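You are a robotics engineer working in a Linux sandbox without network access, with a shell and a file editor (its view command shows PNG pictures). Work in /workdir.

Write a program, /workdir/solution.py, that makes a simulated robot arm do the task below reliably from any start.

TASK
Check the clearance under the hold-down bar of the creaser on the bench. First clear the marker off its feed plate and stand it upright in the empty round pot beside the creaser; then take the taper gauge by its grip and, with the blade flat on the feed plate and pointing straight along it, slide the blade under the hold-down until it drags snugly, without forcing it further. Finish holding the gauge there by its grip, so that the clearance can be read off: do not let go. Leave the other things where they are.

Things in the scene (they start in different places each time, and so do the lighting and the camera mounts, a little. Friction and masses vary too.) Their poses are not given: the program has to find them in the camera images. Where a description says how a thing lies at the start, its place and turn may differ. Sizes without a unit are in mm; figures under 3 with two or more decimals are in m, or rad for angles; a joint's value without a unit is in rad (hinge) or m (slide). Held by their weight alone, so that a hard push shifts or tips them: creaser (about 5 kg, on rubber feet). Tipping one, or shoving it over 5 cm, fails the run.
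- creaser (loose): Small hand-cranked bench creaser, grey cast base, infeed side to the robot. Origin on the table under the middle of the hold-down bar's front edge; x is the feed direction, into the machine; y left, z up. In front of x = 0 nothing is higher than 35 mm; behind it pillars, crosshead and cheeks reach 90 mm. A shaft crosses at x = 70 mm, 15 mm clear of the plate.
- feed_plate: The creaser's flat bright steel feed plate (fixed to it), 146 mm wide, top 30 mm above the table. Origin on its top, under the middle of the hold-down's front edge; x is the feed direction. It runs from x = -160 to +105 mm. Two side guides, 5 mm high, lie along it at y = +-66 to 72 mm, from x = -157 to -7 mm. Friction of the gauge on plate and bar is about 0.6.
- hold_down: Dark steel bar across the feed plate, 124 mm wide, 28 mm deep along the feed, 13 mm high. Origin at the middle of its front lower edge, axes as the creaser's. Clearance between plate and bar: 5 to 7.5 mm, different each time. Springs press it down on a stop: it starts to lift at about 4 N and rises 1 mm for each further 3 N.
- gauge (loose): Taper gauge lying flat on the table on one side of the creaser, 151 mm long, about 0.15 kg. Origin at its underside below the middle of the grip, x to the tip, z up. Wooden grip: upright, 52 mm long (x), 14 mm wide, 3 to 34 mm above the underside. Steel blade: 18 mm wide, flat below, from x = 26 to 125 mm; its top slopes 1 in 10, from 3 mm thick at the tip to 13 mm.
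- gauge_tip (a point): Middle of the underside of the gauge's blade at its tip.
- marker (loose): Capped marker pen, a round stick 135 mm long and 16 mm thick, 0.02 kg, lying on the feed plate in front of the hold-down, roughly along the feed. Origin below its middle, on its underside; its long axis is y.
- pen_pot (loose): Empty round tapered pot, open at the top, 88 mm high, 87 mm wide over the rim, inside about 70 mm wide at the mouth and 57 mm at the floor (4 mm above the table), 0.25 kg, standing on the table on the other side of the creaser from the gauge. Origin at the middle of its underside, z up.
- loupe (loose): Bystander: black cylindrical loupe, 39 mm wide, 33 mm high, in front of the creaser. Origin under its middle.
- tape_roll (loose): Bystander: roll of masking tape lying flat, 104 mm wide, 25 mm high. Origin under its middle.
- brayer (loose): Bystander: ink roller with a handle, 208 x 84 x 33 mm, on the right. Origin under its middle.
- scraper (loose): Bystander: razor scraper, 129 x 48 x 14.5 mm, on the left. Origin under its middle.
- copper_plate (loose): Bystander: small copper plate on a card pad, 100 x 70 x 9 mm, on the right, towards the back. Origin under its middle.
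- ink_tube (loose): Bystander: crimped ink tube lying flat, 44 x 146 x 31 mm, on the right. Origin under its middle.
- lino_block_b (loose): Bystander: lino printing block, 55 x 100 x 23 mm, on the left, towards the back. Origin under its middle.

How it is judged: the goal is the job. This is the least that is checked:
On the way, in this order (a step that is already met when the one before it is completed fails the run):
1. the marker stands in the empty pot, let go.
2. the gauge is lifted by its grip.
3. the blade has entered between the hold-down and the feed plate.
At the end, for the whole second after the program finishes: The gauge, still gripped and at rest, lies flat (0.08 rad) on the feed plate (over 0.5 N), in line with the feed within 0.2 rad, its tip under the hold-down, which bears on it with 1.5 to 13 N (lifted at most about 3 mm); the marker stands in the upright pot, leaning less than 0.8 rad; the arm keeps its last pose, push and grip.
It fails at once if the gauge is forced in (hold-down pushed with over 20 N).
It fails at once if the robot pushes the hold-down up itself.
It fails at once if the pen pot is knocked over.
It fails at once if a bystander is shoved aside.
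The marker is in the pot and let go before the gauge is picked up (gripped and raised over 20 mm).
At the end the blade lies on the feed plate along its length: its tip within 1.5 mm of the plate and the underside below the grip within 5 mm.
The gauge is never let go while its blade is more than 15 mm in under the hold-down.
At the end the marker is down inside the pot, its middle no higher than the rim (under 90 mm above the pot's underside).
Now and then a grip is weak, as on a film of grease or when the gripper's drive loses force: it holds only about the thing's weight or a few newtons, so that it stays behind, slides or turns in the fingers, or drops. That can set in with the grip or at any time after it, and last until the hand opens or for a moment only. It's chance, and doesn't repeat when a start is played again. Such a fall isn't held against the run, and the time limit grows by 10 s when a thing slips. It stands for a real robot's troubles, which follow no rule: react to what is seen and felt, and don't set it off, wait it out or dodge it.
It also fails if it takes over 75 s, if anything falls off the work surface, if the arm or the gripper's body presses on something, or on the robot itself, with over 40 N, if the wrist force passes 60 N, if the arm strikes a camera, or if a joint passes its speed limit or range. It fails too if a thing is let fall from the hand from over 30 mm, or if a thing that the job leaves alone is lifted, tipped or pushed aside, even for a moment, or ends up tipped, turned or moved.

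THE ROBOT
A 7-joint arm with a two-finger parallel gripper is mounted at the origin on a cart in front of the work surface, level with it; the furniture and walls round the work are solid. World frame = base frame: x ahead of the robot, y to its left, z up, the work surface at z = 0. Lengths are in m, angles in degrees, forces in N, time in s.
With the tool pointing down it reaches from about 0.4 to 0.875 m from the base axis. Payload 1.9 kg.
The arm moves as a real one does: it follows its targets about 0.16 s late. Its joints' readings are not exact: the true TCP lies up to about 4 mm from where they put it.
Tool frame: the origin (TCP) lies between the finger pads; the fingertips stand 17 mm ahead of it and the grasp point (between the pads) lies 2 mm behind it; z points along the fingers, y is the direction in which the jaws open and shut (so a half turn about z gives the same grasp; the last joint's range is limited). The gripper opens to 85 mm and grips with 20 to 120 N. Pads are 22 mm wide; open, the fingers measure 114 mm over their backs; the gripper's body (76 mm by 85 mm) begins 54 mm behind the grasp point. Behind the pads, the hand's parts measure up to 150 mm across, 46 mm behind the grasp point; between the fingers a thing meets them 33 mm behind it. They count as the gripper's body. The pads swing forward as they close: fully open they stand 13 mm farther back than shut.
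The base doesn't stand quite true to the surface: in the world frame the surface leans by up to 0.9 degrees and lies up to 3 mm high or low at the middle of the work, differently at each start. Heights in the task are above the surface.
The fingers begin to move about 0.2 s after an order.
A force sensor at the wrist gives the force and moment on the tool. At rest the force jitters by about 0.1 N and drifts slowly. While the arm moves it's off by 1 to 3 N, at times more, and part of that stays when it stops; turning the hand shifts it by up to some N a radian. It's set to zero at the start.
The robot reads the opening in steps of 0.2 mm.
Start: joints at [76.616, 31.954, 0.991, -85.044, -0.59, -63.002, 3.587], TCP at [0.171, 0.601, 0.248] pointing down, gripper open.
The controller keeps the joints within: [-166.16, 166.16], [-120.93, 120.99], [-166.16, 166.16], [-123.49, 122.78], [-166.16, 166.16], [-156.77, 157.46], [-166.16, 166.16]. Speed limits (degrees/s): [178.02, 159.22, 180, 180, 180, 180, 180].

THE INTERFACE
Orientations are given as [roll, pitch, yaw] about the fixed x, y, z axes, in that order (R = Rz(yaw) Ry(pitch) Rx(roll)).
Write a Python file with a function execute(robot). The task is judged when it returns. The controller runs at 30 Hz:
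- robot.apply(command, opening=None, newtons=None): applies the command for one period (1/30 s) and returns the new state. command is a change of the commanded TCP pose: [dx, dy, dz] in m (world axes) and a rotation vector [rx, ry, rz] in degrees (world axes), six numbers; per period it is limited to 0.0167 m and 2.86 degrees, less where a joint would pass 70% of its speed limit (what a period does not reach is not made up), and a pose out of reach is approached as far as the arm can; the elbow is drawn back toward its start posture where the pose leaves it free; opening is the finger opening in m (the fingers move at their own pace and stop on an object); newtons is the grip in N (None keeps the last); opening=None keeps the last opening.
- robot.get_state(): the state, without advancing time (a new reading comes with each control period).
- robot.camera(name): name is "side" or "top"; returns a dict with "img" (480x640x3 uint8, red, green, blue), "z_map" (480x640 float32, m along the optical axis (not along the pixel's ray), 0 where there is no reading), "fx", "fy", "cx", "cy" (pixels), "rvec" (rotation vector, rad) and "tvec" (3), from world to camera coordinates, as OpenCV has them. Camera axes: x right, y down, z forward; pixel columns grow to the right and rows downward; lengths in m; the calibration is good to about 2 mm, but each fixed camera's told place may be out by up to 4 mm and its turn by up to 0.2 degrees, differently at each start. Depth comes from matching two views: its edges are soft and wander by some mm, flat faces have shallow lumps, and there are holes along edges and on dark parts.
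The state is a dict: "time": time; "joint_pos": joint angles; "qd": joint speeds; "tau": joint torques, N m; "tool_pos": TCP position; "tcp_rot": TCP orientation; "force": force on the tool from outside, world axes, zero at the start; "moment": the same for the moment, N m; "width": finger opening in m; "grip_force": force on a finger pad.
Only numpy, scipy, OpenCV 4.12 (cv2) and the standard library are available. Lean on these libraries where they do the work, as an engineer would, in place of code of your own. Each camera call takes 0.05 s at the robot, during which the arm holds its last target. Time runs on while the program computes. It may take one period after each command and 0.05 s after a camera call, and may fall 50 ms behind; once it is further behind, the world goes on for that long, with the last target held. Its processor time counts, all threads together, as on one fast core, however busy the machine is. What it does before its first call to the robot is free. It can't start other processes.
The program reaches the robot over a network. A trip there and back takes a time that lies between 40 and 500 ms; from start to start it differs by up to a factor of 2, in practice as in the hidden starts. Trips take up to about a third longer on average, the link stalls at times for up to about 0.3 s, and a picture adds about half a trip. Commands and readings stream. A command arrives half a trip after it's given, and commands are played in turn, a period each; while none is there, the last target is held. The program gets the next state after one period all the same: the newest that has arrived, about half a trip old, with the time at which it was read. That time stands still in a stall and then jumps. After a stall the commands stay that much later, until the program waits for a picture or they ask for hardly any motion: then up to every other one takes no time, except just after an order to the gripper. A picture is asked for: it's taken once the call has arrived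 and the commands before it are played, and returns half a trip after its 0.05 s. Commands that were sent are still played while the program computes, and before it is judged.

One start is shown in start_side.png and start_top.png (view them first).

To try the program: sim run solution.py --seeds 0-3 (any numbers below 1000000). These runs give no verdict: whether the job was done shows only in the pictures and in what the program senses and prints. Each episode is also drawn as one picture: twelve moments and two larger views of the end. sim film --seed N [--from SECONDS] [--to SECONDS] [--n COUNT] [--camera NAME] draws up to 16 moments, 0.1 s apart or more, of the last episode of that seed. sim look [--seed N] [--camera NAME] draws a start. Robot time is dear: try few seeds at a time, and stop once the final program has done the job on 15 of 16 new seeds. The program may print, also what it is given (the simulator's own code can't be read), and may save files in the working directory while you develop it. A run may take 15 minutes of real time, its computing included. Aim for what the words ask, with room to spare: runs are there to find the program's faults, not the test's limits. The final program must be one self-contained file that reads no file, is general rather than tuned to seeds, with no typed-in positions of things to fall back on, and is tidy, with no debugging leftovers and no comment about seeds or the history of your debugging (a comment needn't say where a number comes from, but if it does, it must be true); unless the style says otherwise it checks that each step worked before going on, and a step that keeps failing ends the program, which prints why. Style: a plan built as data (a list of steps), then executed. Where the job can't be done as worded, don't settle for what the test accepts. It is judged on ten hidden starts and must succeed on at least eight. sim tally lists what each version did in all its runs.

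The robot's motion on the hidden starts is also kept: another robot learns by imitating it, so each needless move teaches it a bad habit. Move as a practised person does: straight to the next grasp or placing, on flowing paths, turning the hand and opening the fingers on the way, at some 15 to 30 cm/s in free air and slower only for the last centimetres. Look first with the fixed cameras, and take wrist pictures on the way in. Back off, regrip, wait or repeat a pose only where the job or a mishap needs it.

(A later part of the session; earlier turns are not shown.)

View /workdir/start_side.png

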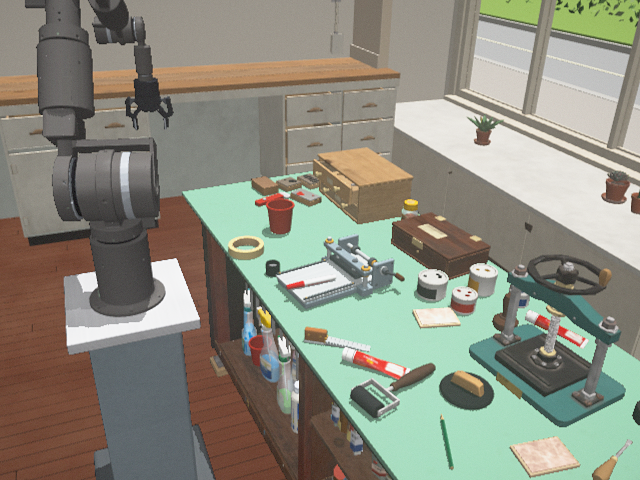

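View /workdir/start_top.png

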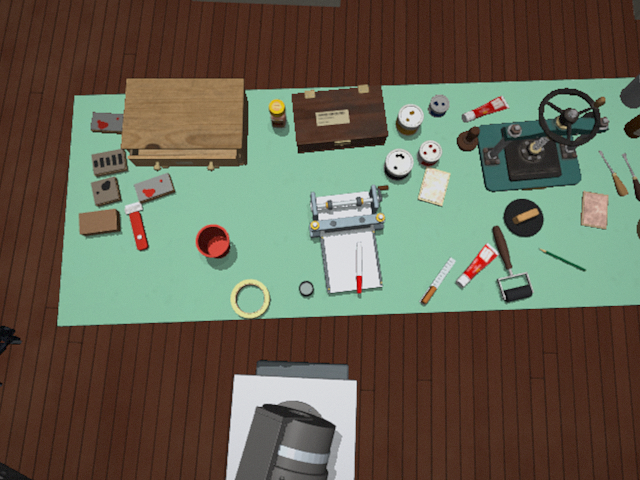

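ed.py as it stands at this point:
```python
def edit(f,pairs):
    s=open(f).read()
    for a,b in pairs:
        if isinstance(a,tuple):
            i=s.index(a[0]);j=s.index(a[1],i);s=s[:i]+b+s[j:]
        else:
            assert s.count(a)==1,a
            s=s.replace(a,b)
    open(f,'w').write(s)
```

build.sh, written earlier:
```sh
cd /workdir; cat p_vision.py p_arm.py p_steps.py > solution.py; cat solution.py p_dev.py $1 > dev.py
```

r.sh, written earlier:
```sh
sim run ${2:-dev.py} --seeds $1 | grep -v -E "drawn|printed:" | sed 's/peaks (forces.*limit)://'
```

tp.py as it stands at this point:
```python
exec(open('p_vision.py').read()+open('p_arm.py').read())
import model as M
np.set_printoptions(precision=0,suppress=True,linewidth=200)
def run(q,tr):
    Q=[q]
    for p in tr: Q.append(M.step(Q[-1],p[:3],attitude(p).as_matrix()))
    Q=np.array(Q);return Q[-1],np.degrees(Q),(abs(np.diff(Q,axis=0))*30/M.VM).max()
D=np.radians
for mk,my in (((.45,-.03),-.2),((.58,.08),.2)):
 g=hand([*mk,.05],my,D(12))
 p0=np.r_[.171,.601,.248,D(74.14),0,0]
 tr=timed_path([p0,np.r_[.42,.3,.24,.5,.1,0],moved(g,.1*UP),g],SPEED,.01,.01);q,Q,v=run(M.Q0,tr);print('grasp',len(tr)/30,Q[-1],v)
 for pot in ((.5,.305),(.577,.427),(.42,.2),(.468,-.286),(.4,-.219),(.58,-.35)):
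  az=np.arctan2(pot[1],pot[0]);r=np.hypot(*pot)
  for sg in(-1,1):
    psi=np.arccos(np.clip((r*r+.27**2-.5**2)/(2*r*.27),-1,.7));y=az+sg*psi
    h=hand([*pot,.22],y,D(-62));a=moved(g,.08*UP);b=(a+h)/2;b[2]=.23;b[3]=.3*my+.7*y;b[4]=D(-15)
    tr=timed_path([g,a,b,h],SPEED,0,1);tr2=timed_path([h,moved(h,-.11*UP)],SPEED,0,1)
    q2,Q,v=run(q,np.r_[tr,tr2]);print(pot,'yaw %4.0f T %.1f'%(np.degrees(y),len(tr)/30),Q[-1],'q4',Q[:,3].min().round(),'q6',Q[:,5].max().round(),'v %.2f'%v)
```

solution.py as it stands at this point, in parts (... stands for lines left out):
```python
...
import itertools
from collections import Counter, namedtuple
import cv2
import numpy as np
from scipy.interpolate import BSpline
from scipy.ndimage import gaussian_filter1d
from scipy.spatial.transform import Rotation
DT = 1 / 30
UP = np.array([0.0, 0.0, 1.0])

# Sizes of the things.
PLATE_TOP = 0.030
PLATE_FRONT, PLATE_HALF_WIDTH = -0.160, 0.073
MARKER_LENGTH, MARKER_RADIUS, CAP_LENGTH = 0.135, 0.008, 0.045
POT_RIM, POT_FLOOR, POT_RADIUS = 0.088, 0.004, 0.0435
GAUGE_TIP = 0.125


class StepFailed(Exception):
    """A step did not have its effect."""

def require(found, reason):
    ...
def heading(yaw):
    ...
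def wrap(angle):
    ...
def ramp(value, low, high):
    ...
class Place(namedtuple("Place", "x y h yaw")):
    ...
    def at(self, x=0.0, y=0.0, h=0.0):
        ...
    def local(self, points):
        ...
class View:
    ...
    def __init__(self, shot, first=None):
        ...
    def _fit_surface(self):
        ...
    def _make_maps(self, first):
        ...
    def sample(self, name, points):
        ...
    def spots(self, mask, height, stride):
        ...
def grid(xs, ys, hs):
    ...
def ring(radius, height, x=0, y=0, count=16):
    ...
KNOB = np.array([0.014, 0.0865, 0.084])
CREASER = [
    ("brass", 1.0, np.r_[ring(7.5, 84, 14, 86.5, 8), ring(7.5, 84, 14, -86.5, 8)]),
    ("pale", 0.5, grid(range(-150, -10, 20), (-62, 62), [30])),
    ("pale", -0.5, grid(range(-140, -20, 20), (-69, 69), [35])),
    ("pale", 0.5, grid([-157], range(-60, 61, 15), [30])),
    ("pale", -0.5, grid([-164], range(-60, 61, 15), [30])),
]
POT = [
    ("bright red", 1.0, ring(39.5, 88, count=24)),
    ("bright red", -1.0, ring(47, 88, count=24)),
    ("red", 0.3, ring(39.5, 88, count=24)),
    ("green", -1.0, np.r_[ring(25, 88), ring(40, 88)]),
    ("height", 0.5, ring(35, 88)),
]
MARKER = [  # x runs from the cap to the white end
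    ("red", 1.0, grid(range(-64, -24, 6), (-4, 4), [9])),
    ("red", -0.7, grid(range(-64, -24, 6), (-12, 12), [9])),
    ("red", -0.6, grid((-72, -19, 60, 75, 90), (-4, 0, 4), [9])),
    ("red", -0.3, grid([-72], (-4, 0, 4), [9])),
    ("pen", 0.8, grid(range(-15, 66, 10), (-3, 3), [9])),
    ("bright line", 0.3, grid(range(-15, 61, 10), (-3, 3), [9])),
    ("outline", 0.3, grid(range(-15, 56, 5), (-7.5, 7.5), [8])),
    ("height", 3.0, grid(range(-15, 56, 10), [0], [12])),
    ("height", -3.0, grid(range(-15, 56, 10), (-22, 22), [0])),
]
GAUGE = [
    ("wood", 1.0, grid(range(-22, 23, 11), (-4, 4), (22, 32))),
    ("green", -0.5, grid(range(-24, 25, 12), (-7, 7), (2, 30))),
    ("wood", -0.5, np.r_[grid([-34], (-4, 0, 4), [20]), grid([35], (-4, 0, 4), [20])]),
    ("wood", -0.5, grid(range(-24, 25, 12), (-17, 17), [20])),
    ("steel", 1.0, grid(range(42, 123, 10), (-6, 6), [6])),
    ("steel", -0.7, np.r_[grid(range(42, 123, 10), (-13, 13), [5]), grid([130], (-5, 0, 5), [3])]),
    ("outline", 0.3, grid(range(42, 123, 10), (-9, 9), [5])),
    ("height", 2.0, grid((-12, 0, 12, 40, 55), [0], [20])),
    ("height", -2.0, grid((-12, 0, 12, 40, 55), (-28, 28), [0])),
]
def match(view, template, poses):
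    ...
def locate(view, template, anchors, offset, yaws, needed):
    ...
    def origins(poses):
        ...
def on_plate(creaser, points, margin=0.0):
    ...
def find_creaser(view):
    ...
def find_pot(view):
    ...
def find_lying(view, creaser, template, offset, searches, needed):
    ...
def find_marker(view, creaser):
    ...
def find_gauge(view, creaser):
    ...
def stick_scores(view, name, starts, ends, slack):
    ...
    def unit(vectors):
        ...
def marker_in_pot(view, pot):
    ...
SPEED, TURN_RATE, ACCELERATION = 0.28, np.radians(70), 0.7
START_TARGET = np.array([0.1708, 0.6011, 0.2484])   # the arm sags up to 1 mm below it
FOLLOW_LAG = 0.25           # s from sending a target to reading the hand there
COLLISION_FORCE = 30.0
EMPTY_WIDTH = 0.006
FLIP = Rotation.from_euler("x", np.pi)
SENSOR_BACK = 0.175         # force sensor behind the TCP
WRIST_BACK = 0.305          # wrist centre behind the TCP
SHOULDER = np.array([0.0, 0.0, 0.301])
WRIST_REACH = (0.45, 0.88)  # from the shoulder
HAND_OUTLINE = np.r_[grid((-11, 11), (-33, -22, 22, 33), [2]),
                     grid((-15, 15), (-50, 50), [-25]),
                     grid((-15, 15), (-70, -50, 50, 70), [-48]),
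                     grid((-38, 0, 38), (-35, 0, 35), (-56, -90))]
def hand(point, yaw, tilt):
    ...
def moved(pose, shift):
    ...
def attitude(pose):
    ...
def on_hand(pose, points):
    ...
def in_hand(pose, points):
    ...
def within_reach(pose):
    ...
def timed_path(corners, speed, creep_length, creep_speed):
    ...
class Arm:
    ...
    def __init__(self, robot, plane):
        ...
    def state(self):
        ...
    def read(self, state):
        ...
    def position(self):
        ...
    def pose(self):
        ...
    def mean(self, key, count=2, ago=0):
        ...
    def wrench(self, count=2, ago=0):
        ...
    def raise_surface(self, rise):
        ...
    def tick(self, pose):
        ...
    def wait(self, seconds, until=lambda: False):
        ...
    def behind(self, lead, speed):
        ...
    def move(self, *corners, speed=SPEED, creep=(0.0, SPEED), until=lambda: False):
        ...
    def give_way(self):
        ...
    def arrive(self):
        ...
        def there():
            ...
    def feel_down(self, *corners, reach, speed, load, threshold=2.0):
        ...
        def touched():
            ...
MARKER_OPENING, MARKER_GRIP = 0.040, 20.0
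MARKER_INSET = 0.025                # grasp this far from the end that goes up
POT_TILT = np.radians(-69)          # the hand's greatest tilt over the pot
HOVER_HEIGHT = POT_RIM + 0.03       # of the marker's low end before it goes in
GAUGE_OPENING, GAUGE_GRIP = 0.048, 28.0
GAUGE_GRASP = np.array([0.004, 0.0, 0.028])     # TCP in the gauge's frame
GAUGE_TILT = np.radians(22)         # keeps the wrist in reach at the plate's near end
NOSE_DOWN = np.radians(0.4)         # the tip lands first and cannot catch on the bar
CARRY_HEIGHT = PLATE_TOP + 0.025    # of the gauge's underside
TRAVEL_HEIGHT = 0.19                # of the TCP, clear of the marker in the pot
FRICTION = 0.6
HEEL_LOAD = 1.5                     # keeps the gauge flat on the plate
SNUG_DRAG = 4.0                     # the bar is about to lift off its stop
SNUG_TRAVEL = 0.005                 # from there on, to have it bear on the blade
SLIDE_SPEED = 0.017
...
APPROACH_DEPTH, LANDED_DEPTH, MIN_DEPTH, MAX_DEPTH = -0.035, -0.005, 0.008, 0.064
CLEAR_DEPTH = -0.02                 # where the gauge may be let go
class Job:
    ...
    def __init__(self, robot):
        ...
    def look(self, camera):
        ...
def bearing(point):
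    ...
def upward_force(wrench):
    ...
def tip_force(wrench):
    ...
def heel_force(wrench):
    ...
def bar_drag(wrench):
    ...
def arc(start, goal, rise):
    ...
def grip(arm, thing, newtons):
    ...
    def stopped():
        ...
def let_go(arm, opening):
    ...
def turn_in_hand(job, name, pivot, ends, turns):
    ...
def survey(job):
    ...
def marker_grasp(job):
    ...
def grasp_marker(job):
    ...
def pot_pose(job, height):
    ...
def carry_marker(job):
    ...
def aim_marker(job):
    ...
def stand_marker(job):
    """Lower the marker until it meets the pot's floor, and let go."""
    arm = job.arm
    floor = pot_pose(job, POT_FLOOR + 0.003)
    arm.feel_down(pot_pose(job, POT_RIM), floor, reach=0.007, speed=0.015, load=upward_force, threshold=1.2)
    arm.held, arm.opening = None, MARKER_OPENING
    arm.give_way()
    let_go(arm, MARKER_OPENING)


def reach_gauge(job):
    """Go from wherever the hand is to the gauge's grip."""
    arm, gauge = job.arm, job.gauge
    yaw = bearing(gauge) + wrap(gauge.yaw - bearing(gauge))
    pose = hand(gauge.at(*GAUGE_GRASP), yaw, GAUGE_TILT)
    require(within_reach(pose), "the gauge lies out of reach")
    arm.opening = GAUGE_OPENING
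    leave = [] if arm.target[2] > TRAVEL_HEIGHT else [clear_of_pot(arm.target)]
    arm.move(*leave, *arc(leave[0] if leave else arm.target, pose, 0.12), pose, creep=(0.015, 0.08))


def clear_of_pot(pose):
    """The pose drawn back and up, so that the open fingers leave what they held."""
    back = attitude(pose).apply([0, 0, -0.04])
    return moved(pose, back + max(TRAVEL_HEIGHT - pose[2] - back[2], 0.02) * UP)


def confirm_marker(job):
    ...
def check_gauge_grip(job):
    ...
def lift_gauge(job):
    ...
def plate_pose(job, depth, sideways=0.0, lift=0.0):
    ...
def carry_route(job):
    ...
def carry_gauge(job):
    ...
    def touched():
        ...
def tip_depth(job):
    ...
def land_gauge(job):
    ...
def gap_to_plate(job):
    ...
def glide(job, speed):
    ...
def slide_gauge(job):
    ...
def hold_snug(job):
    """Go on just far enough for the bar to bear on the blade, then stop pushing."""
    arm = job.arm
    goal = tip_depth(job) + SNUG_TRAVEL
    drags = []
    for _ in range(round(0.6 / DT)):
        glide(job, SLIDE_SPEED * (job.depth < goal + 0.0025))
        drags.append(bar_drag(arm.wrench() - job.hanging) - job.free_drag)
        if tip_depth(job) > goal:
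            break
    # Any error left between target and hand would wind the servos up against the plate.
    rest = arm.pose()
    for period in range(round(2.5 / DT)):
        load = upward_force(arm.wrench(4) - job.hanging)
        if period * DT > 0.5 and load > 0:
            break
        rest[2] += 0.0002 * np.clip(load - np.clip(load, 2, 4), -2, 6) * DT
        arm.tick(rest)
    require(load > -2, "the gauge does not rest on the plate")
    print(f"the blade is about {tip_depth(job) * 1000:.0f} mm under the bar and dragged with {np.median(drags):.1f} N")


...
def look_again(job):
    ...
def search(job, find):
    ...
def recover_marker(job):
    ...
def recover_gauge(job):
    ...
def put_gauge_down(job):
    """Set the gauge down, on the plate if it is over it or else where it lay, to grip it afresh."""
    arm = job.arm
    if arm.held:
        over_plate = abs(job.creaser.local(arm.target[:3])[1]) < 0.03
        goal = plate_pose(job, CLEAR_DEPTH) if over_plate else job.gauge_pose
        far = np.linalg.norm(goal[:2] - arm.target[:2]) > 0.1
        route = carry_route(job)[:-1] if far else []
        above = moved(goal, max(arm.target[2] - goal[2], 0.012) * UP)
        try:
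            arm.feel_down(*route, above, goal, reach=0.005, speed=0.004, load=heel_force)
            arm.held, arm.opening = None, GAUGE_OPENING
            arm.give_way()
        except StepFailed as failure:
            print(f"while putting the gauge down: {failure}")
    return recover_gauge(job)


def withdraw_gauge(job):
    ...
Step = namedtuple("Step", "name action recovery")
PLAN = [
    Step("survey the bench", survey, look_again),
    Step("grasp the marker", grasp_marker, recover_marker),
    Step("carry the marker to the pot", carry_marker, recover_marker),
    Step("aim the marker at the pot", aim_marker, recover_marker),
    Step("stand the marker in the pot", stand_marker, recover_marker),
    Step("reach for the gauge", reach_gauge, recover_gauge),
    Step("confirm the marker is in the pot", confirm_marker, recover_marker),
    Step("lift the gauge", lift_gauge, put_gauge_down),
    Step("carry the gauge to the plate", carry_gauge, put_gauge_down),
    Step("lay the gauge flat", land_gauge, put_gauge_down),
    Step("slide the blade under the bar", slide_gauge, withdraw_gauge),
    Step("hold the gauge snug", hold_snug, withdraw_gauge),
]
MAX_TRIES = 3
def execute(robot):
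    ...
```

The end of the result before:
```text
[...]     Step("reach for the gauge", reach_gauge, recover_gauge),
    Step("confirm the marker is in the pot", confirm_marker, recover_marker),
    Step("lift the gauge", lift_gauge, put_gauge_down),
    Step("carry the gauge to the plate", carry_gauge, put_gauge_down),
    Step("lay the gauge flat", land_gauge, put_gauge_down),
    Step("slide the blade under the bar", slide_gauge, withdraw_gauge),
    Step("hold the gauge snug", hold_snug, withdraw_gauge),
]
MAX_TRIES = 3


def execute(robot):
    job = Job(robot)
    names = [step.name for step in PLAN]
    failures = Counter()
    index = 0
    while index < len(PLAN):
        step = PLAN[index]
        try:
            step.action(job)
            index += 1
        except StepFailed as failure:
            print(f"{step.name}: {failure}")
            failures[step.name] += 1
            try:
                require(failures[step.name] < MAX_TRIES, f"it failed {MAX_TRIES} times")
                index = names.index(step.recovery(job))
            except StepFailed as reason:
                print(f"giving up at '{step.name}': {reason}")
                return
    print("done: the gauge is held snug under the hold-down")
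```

```bash
cd /workdir && sed -n 338,695p solution.py
```

```text
def attitude(pose):
    return Rotation.from_euler("ZYX", pose[3:]) * FLIP


def on_hand(pose, points):
    """Bench points of points given in the tool frame."""
    return pose[:3] + attitude(pose).apply(points)


def in_hand(pose, points):
    """Bench points in the tool frame."""
    return attitude(pose).inv().apply(points - pose[:3])


def within_reach(pose):
    distance = np.linalg.norm(on_hand(pose, [0, 0, -WRIST_BACK]) - SHOULDER)
    return WRIST_REACH[0] < distance < WRIST_REACH[1]


def timed_path(corners, speed, creep_length, creep_speed):
    """Poses, one per period, on a smooth curve that rounds off the corners."""
    corners = np.array(corners)
    degree = min(2, len(corners) - 1)
    knots = np.r_[[0] * degree, np.linspace(0, 1, len(corners) - degree + 1), [1] * degree]
    curve = BSpline(knots, corners, degree)
    shares = np.linspace(0, 1, 300)
    steps = np.diff(curve(shares), axis=0) * np.repeat([1, speed / TURN_RATE], 3)
    lengths = np.linalg.norm(steps.reshape(-1, 2, 3), axis=2).max(axis=1) + 1e-9
    along = np.r_[0, np.cumsum(lengths)]
    bend = np.linalg.norm(np.diff(steps / lengths[:, None], axis=0), axis=1) / lengths[1:]
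    limit = np.r_[0, np.minimum(speed, np.sqrt(1.5 * ACCELERATION / (bend + 1e-9))), 0]
    limit = np.minimum(limit, creep_speed + 8 * np.maximum(along[-1] - along - creep_length, 0))
    pace = np.sqrt((limit ** 2 + 2 * ACCELERATION * abs(along[:, None] - along)).min(axis=1))
    times = np.r_[0, np.cumsum(2 * lengths / (pace[1:] + pace[:-1]))]
    timed = np.interp(np.arange(-1, times[-1] / DT + 2) * DT, times, shares)
    return curve(np.r_[gaussian_filter1d(timed, 1.0, mode="nearest")[1:-1], 1.0])


class Arm:
    """Streams hand poses to the robot and keeps its readings."""

    def __init__(self, robot, plane):
        self.robot = robot
        self.plane = np.array(plane, float)
        self.lean = Rotation.from_rotvec([plane[1], -plane[0], 0])
        self.states = [robot.get_state()]
        self.stale = 0
        self.target = self.pose()
        sag = START_TARGET - self.state["tool_pos"]
        if np.linalg.norm(sag) < 0.002:
            self.target = moved(self.target, sag)
        self.opening = self.newtons = None
        self.held = None

    @property
    def state(self):
        return self.states[-1]

    def read(self, state):
        if state["time"] > self.state["time"]:
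            self.states.append(state)
            self.stale = 0
        else:
            self.stale += 1

    def position(self):
        x, y, z = self.state["tool_pos"]
        return np.array([x, y, z - self.plane @ [x, y, 1]])

    def pose(self):
        turn = Rotation.from_euler("xyz", self.state["tcp_rot"], degrees=True)
        return np.r_[self.position(), (self.lean.inv() * turn * FLIP).as_euler("ZYX")]

    def mean(self, key, count=2, ago=0):
        """Mean of `count` readings, the last of them `ago` readings back."""
        end = max(len(self.states) - ago, 1)
        return np.mean([state[key] for state in self.states[max(end - count, 0):end]], axis=0)

    def wrench(self, count=2, ago=0):
        """Force and moment at the sensor, along (ahead, left, up) of the hand's yaw."""
        turn = Rotation.from_euler("z", -self.pose()[3])
        return turn.apply([self.mean("force", count, ago), self.mean("moment", count, ago)])

    def raise_surface(self, rise):
        self.plane[2] += rise
        self.target = moved(self.target, -rise * UP)

    def tick(self, pose):
        shift = pose[:3] - self.target[:3]
        shift[2] += self.plane[:2] @ shift[:2]
        turn = self.lean.apply((attitude(pose) * attitude(self.target).inv()).as_rotvec())
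        self.read(self.robot.apply(np.r_[shift, np.degrees(turn)], self.opening, self.newtons))
        self.target = np.array(pose)
        if self.held and self.state["width"] < EMPTY_WIDTH:
            lost, self.held = self.held, None
            raise StepFailed(f"the {lost} slipped out of the fingers")

    def wait(self, seconds, until=lambda: False):
        """Hold the pose; True as soon as `until` holds."""
        for _ in range(round(seconds / DT)):
            self.tick(self.target)
            if until():
                return True
        return False

    def behind(self, lead, speed):
        """Whether the link is lagging too much to feel one's way on at this speed.

        `lead` is how far the target is ahead of the hand.
        """
        return self.stale > 1 or lead > 0.0008 + FOLLOW_LAG * speed

    def move(self, *corners, speed=SPEED, creep=(0.0, SPEED), until=lambda: False):
        """Follow a curve to the last pose; True if `until` ended it early.

        `creep` gives the length and the speed of a slow last stretch downward.
        """
        for pose in timed_path([self.target, *corners], speed, *creep):
            way = pose[:3] - self.target[:3]
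            creeping = np.linalg.norm(pose[:3] - corners[-1][:3]) < creep[0]
            for waited in itertools.count():
                waiting = (creeping and waited < (15 if self.stale else 4)
                           and self.behind(self.position()[2] - self.target[2], creep[1]))
                self.tick(self.target if waiting else pose)
                if until():
                    return True
                if not waiting:
                    break
            force = self.mean("force")
            if np.linalg.norm(force) > COLLISION_FORCE and force @ way < 0:
                self.give_way()
                raise StepFailed("the hand ran into something")
        return False

    def give_way(self):
        """Take the target back at once to where the hand is, and off what it presses on."""
        relief = np.clip(0.0002 * self.mean("force"), -0.003, 0.003)
        for shift in [(self.position() + relief - self.target[:3]) / 4] * 4:
            self.tick(moved(self.target, shift))

    def arrive(self):
        """Wait for the hand to reach its target, making up any commands the controller cut short."""
        def there():
            pose = self.pose()
            turned = (attitude(pose) * attitude(self.target).inv()).magnitude()
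            return turned < 0.04 and np.linalg.norm(pose[:3] - self.target[:3]) < 0.008

        if there() or self.wait(1.0, until=there):
            return
        goal, self.target = self.target, self.pose()
        self.target[3] = goal[3] + wrap(self.target[3] - goal[3])
        self.move(goal, speed=SPEED / 2)
        require(self.wait(1.0, until=there), "the hand does not reach its target")

    def feel_down(self, *corners, reach, speed, load, threshold=2.0):
        """Come down on the last pose, creeping from `reach` above it to as far below.

        Returns whether the hand touched, which is when `load`, a function of
        the change in the wrench, passes the threshold.
        """
        goal = corners[-1]

        def touched():
            height = self.position()[2] - goal[2]
            if height > reach + 0.025:
                return False
            needed = threshold if height < reach + 0.001 else 6.0
            return load(self.wrench() - self.wrench(5, ago=7)) > needed

        return (self.move(*corners[:-1], moved(goal, reach * UP), moved(goal, -reach * UP),
                          creep=(2 * reach, speed), until=touched)
                or self.wait(0.4, until=touched))


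# --------------------------------------------------------------------------
# The job.
# --------------------------------------------------------------------------

MARKER_OPENING, MARKER_GRIP = 0.040, 20.0
MARKER_INSET = 0.025                # grasp this far from the end that goes up
POT_TILT = np.radians(-69)          # the hand's greatest tilt over the pot
HOVER_HEIGHT = POT_RIM + 0.03       # of the marker's low end before it goes in
GAUGE_OPENING, GAUGE_GRIP = 0.048, 28.0
GAUGE_GRASP = np.array([0.004, 0.0, 0.028])     # TCP in the gauge's frame
GAUGE_TILT = np.radians(22)         # keeps the wrist in reach at the plate's near end
NOSE_DOWN = np.radians(0.4)         # the tip lands first and cannot catch on the bar
CARRY_HEIGHT = PLATE_TOP + 0.025    # of the gauge's underside
TRAVEL_HEIGHT = 0.19                # of the TCP, clear of the marker in the pot
FRICTION = 0.6
HEEL_LOAD = 1.5                     # keeps the gauge flat on the plate
SNUG_DRAG = 4.0                     # the bar is about to lift off its stop
SNUG_TRAVEL = 0.005                 # from there on, to have it bear on the blade
SLIDE_SPEED = 0.017
# How far the tip is under the bar's front edge: the gauge comes down between the
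# first two depths, and a clearance of 5 to 7.5 mm stops it between the last two.
APPROACH_DEPTH, LANDED_DEPTH, MIN_DEPTH, MAX_DEPTH = -0.035, -0.005, 0.008, 0.064
CLEAR_DEPTH = -0.02                 # where the gauge may be let go


class Job:
    """What is known about the scene, shared by the steps."""

    def __init__(self, robot):
        self.robot = robot
        self.arm = None
        self.first = {}                     # each camera's view at the start
        self.top = None                     # latest clear view from above
        self.creaser = self.pot = self.marker = self.gauge = None
        self.home_yaw = None                # bearing of the arm at the start
        self.pivot = self.low_end = None    # ends of the hanging marker, tool frame
        self.marker_placed = False
        self.gauge_pose = None              # hand pose in which the gauge was taken
        self.grip_height = None             # TCP above the gauge's underside
        self.grip_width = None
        self.hanging = None                 # wrench with the gauge free in the air
        self.seat = None                    # TCP height with the gauge flat on the plate
        self.free_drag = 0.0                # what bar_drag reads before the bar is met
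        self.depth = self.trim = 0.0        # targets on the plate: tip depth, height correction

    def look(self, camera):
        shot = self.robot.camera(camera)
        if self.arm:
            self.arm.read(self.robot.get_state())
        return View(shot, self.first.get(camera))


def bearing(point):
    return np.arctan2(point[1], point[0])


def upward_force(wrench):
    return wrench[0, 2]


def tip_force(wrench):
    """The share of the gauge's support that acts at its tip."""
    (ahead, _, up), (_, pitch, _) = wrench
    behind = SENSOR_BACK * np.sin(GAUGE_TILT)
    below = SENSOR_BACK * np.cos(GAUGE_TILT) + GAUGE_GRASP[2]
    return (up * behind - ahead * below - pitch) / (GAUGE_TIP - GAUGE_GRASP[0])


def heel_force(wrench):
    """The share of the gauge's support that acts below its grip."""
    return upward_force(wrench) - tip_force(wrench)


def bar_drag(wrench):
    """The resistance to sliding beyond that of the hand's own load on the plate."""
    ahead, _, up = wrench[0]
    return -ahead - FRICTION * up


def arc(start, goal, rise):
    """Corners of a path that leaves upward, passes at travel height and comes down on `goal`."""
    corners = [moved(goal, rise * UP), moved(goal, 0.03 * UP)]
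    if np.linalg.norm(goal[:2] - start[:2]) > 0.15:
        middle = (start + corners[0]) / 2
        middle[:2] *= max(1, 0.53 / np.linalg.norm(middle[:2]))
        middle[4] = max(middle[4], 0.0)
        middle[2] = max(middle[2], TRAVEL_HEIGHT + 0.02)
        corners.insert(0, middle)
    return corners


def grip(arm, thing, newtons):
    """Close the fingers, and check that they hold the thing firmly."""
    arm.opening, arm.newtons = 0.0, newtons

    def stopped():
        still = abs(arm.mean("width", 1) - arm.mean("width", 1, ago=2)) < 0.0005
        return still and arm.state["width"] < 0.025 and arm.state["grip_force"] > 0.5 * arm.newtons

    firm = arm.wait(1.2, until=stopped)
    require(arm.state["width"] > EMPTY_WIDTH, f"the fingers closed beside the {thing}")
    require(firm, f"the grip on the {thing} is weak")
    arm.held = thing


def let_go(arm, opening):
    arm.held, arm.opening = None, opening
    require(arm.wait(1.5, until=lambda: arm.state["width"] > 0.02), "the fingers did not open")


def turn_in_hand(job, name, pivot, ends, turns):
    """Which of `turns` about the pads a held stick has made, as the side camera shows it.

    `pivot` and `ends`, the ends of the stick's visible part, are in the tool frame.
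    """
    view = job.look("side")
    pose = job.arm.pose()
    starts, tips = (on_hand(pose, pivot + Rotation.from_euler("y", turns).apply(end - pivot)) for end in ends)
    scores = stick_scores(view, name, starts, tips, 0.01)
    unturned = scores[abs(turns) < 0.06].max()
    return turns[scores.argmax()] if scores.max() > max(0.35, unturned + 0.1) else 0.0


def survey(job):
    job.arm, job.first = None, {}
    job.first = {camera: job.look(camera) for camera in ("top", "side")}
    job.top = top = job.first["top"]
    job.creaser = require(find_creaser(top), "the creaser is not to be seen")
    job.pot = require(find_pot(top), "the pot is not to be seen")
    job.marker = require(find_marker(top, job.creaser), "the marker is not to be seen")
    job.gauge = require(find_gauge(top, job.creaser), "the gauge is not to be seen")
    # The surface lies within 3 mm of z = 0, which is closer than the cameras can tell.
    plane = top.plane.copy()
    seen = plane @ np.r_[job.creaser[:2], 1]
    plane[2] += np.clip(0.2 * seen, -0.003, 0.003) - seen
    job.arm = Arm(job.robot, plane)
    # The side camera's depth is too slanted to measure the surface by.
    job.first["side"].plane = job.arm.plane
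    job.home_yaw = bearing(job.arm.target)


def marker_grasp(job):
    """The grasp near one end of the marker that leaves the hand room, and that end's sign."""
    marker = job.marker
    far = 1 if heading(marker.yaw) @ marker.at() > 0 else -1
    options = []
    for tilt, end in itertools.product(np.radians([10, 25, 40]), (far, -far)):
        spot = marker.at(end * (MARKER_LENGTH / 2 - MARKER_INSET))
        support = PLATE_TOP * on_plate(job.creaser, spot, margin=0.005)
        yaw = bearing(spot) + wrap(marker.yaw + (end < 0) * np.pi - bearing(spot))
        fingertips = 0.0145 * np.cos(tilt) + 0.011 * np.sin(tilt)
        spot = np.r_[spot[:2], support + fingertips] + (fingertips - 0.005) * np.tan(tilt) * heading(yaw)
        pose = hand(spot, yaw, tilt)
        if within_reach(pose) and abs(yaw - bearing(spot)) < np.radians(140):
            outline = on_hand(pose, HAND_OUTLINE)
            overlap = (job.top.sample("obstacle", outline[None])[0] - outline[:, 2]).max()
            options.append((max(overlap, 0.004), len(options), pose, end))
    return min(require(options, "the marker lies out of reach"))[2:]


def grasp_marker(job):
    """Feel for the surface beside the marker with the fingertips, then close on it."""
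    arm = job.arm
    pose, end = marker_grasp(job)
    arm.opening = MARKER_OPENING
    touched = arm.feel_down(*arc(arm.target, pose, 0.12), pose, reach=0.0045, speed=0.004, load=upward_force)
    require(touched, "the fingertips felt no surface by the marker")
    rise = arm.position()[2] - pose[2]
    # The pads swing forward as they close, so the hand gives way first.
    arm.tick(moved(pose, (rise + 0.0045) * UP))
    if abs(rise) < 0.008:
        arm.raise_surface(rise)
    arm.wait(0.07)
    grip(arm, "marker", MARKER_GRIP)
    along = -heading(pose[3])
    pivot = job.marker.at(end * (MARKER_LENGTH / 2 - MARKER_INSET))
    pivot[2] = arm.position()[2] - 0.012
    job.pivot, job.low_end = in_hand(arm.pose(), [pivot, pivot + (MARKER_LENGTH - MARKER_INSET) * along]) * [1, 0, 1]


def pot_pose(job, height):
    """Hand pose that holds the marker near upright, its low end at `height` over the pot.

    The wrist stays on the creaser's side of the pot, well within reach, and so
```

```bash
cd /workdir && cp solution.py solution_prev.py && python3 - <<'E'
from ed import edit
edit('p_vision.py',[("POT_RIM, POT_FLOOR, POT_RADIUS = 0.088, 0.004, 0.0435","POT_RIM, POT_FLOOR = 0.088, 0.004")])
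edit('p_arm.py',[
('''    def feel_down(self, *corners, reach, speed, load, threshold=2.0):
        """Come down on the last pose, creeping from `reach` above it to as far below.
''','''    def feel_down(self, *corners, above, below, speed, load, threshold=2.0):
        """Come down on the last pose, creeping from `above` it to `below` it.
'''),
("if height > reach + 0.025:","if height > above + 0.025:"),
("height < reach + 0.001","height < above + 0.001"),
('''moved(goal, reach * UP), moved(goal, -reach * UP),
                          creep=(2 * reach, speed)''','''moved(goal, above * UP), moved(goal, -below * UP),
                          creep=(above + below, speed)'''),
])
edit('p_steps.py',[
('''    touched = arm.feel_down(*arc(arm.target, pose, 0.12), pose, reach=0.0045, speed=0.004, load=upward_force)
''','''    touched = arm.feel_down(*arc(arm.target, pose), pose,
                            above=0.0045, below=0.0075, speed=0.004, load=upward_force)
'''),
('''    along = -heading(pose[3])
    pivot = job.marker.at(end * (MARKER_LENGTH / 2 - MARKER_INSET))
    pivot[2] = arm.position()[2] - 0.012
    job.pivot, job.low_end = in_hand(arm.pose(), [pivot, pivot + (MARKER_LENGTH - MARKER_INSET) * along]) * [1, 0, 1]
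''','''    pivot = np.r_[job.marker.at(end * (MARKER_LENGTH / 2 - MARKER_INSET))[:2], arm.position()[2] - 0.012]
    low_end = pivot - (MARKER_LENGTH - MARKER_INSET) * heading(pose[3])
    job.pivot, job.low_end = in_hand(arm.pose(), [pivot, low_end]) * [1, 0, 1]
'''),
('''    arm.feel_down(pot_pose(job, POT_RIM), floor, reach=0.007, speed=0.015, load=upward_force, threshold=1.2)
''','''    arm.feel_down(pot_pose(job, POT_RIM), floor,
                  above=0.007, below=0.007, speed=0.015, load=upward_force, threshold=1.2)
'''),
("def arc(start, goal, rise):","def arc(start, goal):"),
("corners = [moved(goal, rise * UP), moved","corners = [moved(goal, 0.12 * UP), moved"),
("arm.target, pose, 0.12), pose, creep","arm.target, pose), pose, creep"),
('''        above = moved(goal, max(arm.target[2] - goal[2], 0.012) * UP)
''','''        over = moved(goal, max(arm.target[2] - goal[2], 0.012) * UP)
'''),
("arm.feel_down(*route, above, goal, reach=0.005, speed","arm.feel_down(*route, over, goal, above=0.005, below=0.005, speed"),
('''    print(f"the blade is about {tip_depth(job) * 1000:.0f} mm under the bar and dragged with {np.median(drags):.1f} N")
''','''    print(f"the blade is about {tip_depth(job) * 1000:.0f} mm under the bar "
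          f"and dragged with {np.median(drags):.1f} N")
'''),
])
E
sed -i 's/clear_of_pot/drawn_back/g' p_steps.py; sh build.sh; awk 'length>110' solution.py; python3 -m pyflakes solution.py 2>&1 | head; grep -n "reach=" solution.py p_dev.py; for n in $(grep -oE "^[A-Z_, ]+ =" solution.py | tr -d '=,' ); do c=$(grep -c "\b$n\b" solution.py); [ $c -lt 2 ] && echo unused $n; done; sh r.sh 100-103 solution.py
```

```text
seed 100: ran (26.91 s, 0.28 s of it while the program computed)
   {'wrist_N': 18.81, 'joint_speed': 0.52}
    the blade is about 51 mm under the bar and dragged with 6.2 N
    done: the gauge is held snug under the hold-down
seed 101: ran (24.36 s, 0.2 s of it while the program computed)
   {'wrist_N': 15.21, 'joint_speed': 0.5}
    the blade is about 36 mm under the bar and dragged with 6.1 N
    done: the gauge is held snug under the hold-down
seed 102: ran (43.98 s, 0.23 s of it while the program computed)
   {'wrist_N': 32.02, 'joint_speed': 0.42}
    hold the gauge snug: the gauge does not rest on the plate
    the blade is about 30 mm under the bar and dragged with 5.7 N
    done: the gauge is held snug under the hold-down
seed 103: ran (26.47 s, 0.2 s of it while the program computed)
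   {'wrist_N': 17.07, 'joint_speed': 0.42}
    the blade is about 25 mm under the bar and dragged with 6.5 N
    done: the gauge is held snug under the hold-down
4 run
```

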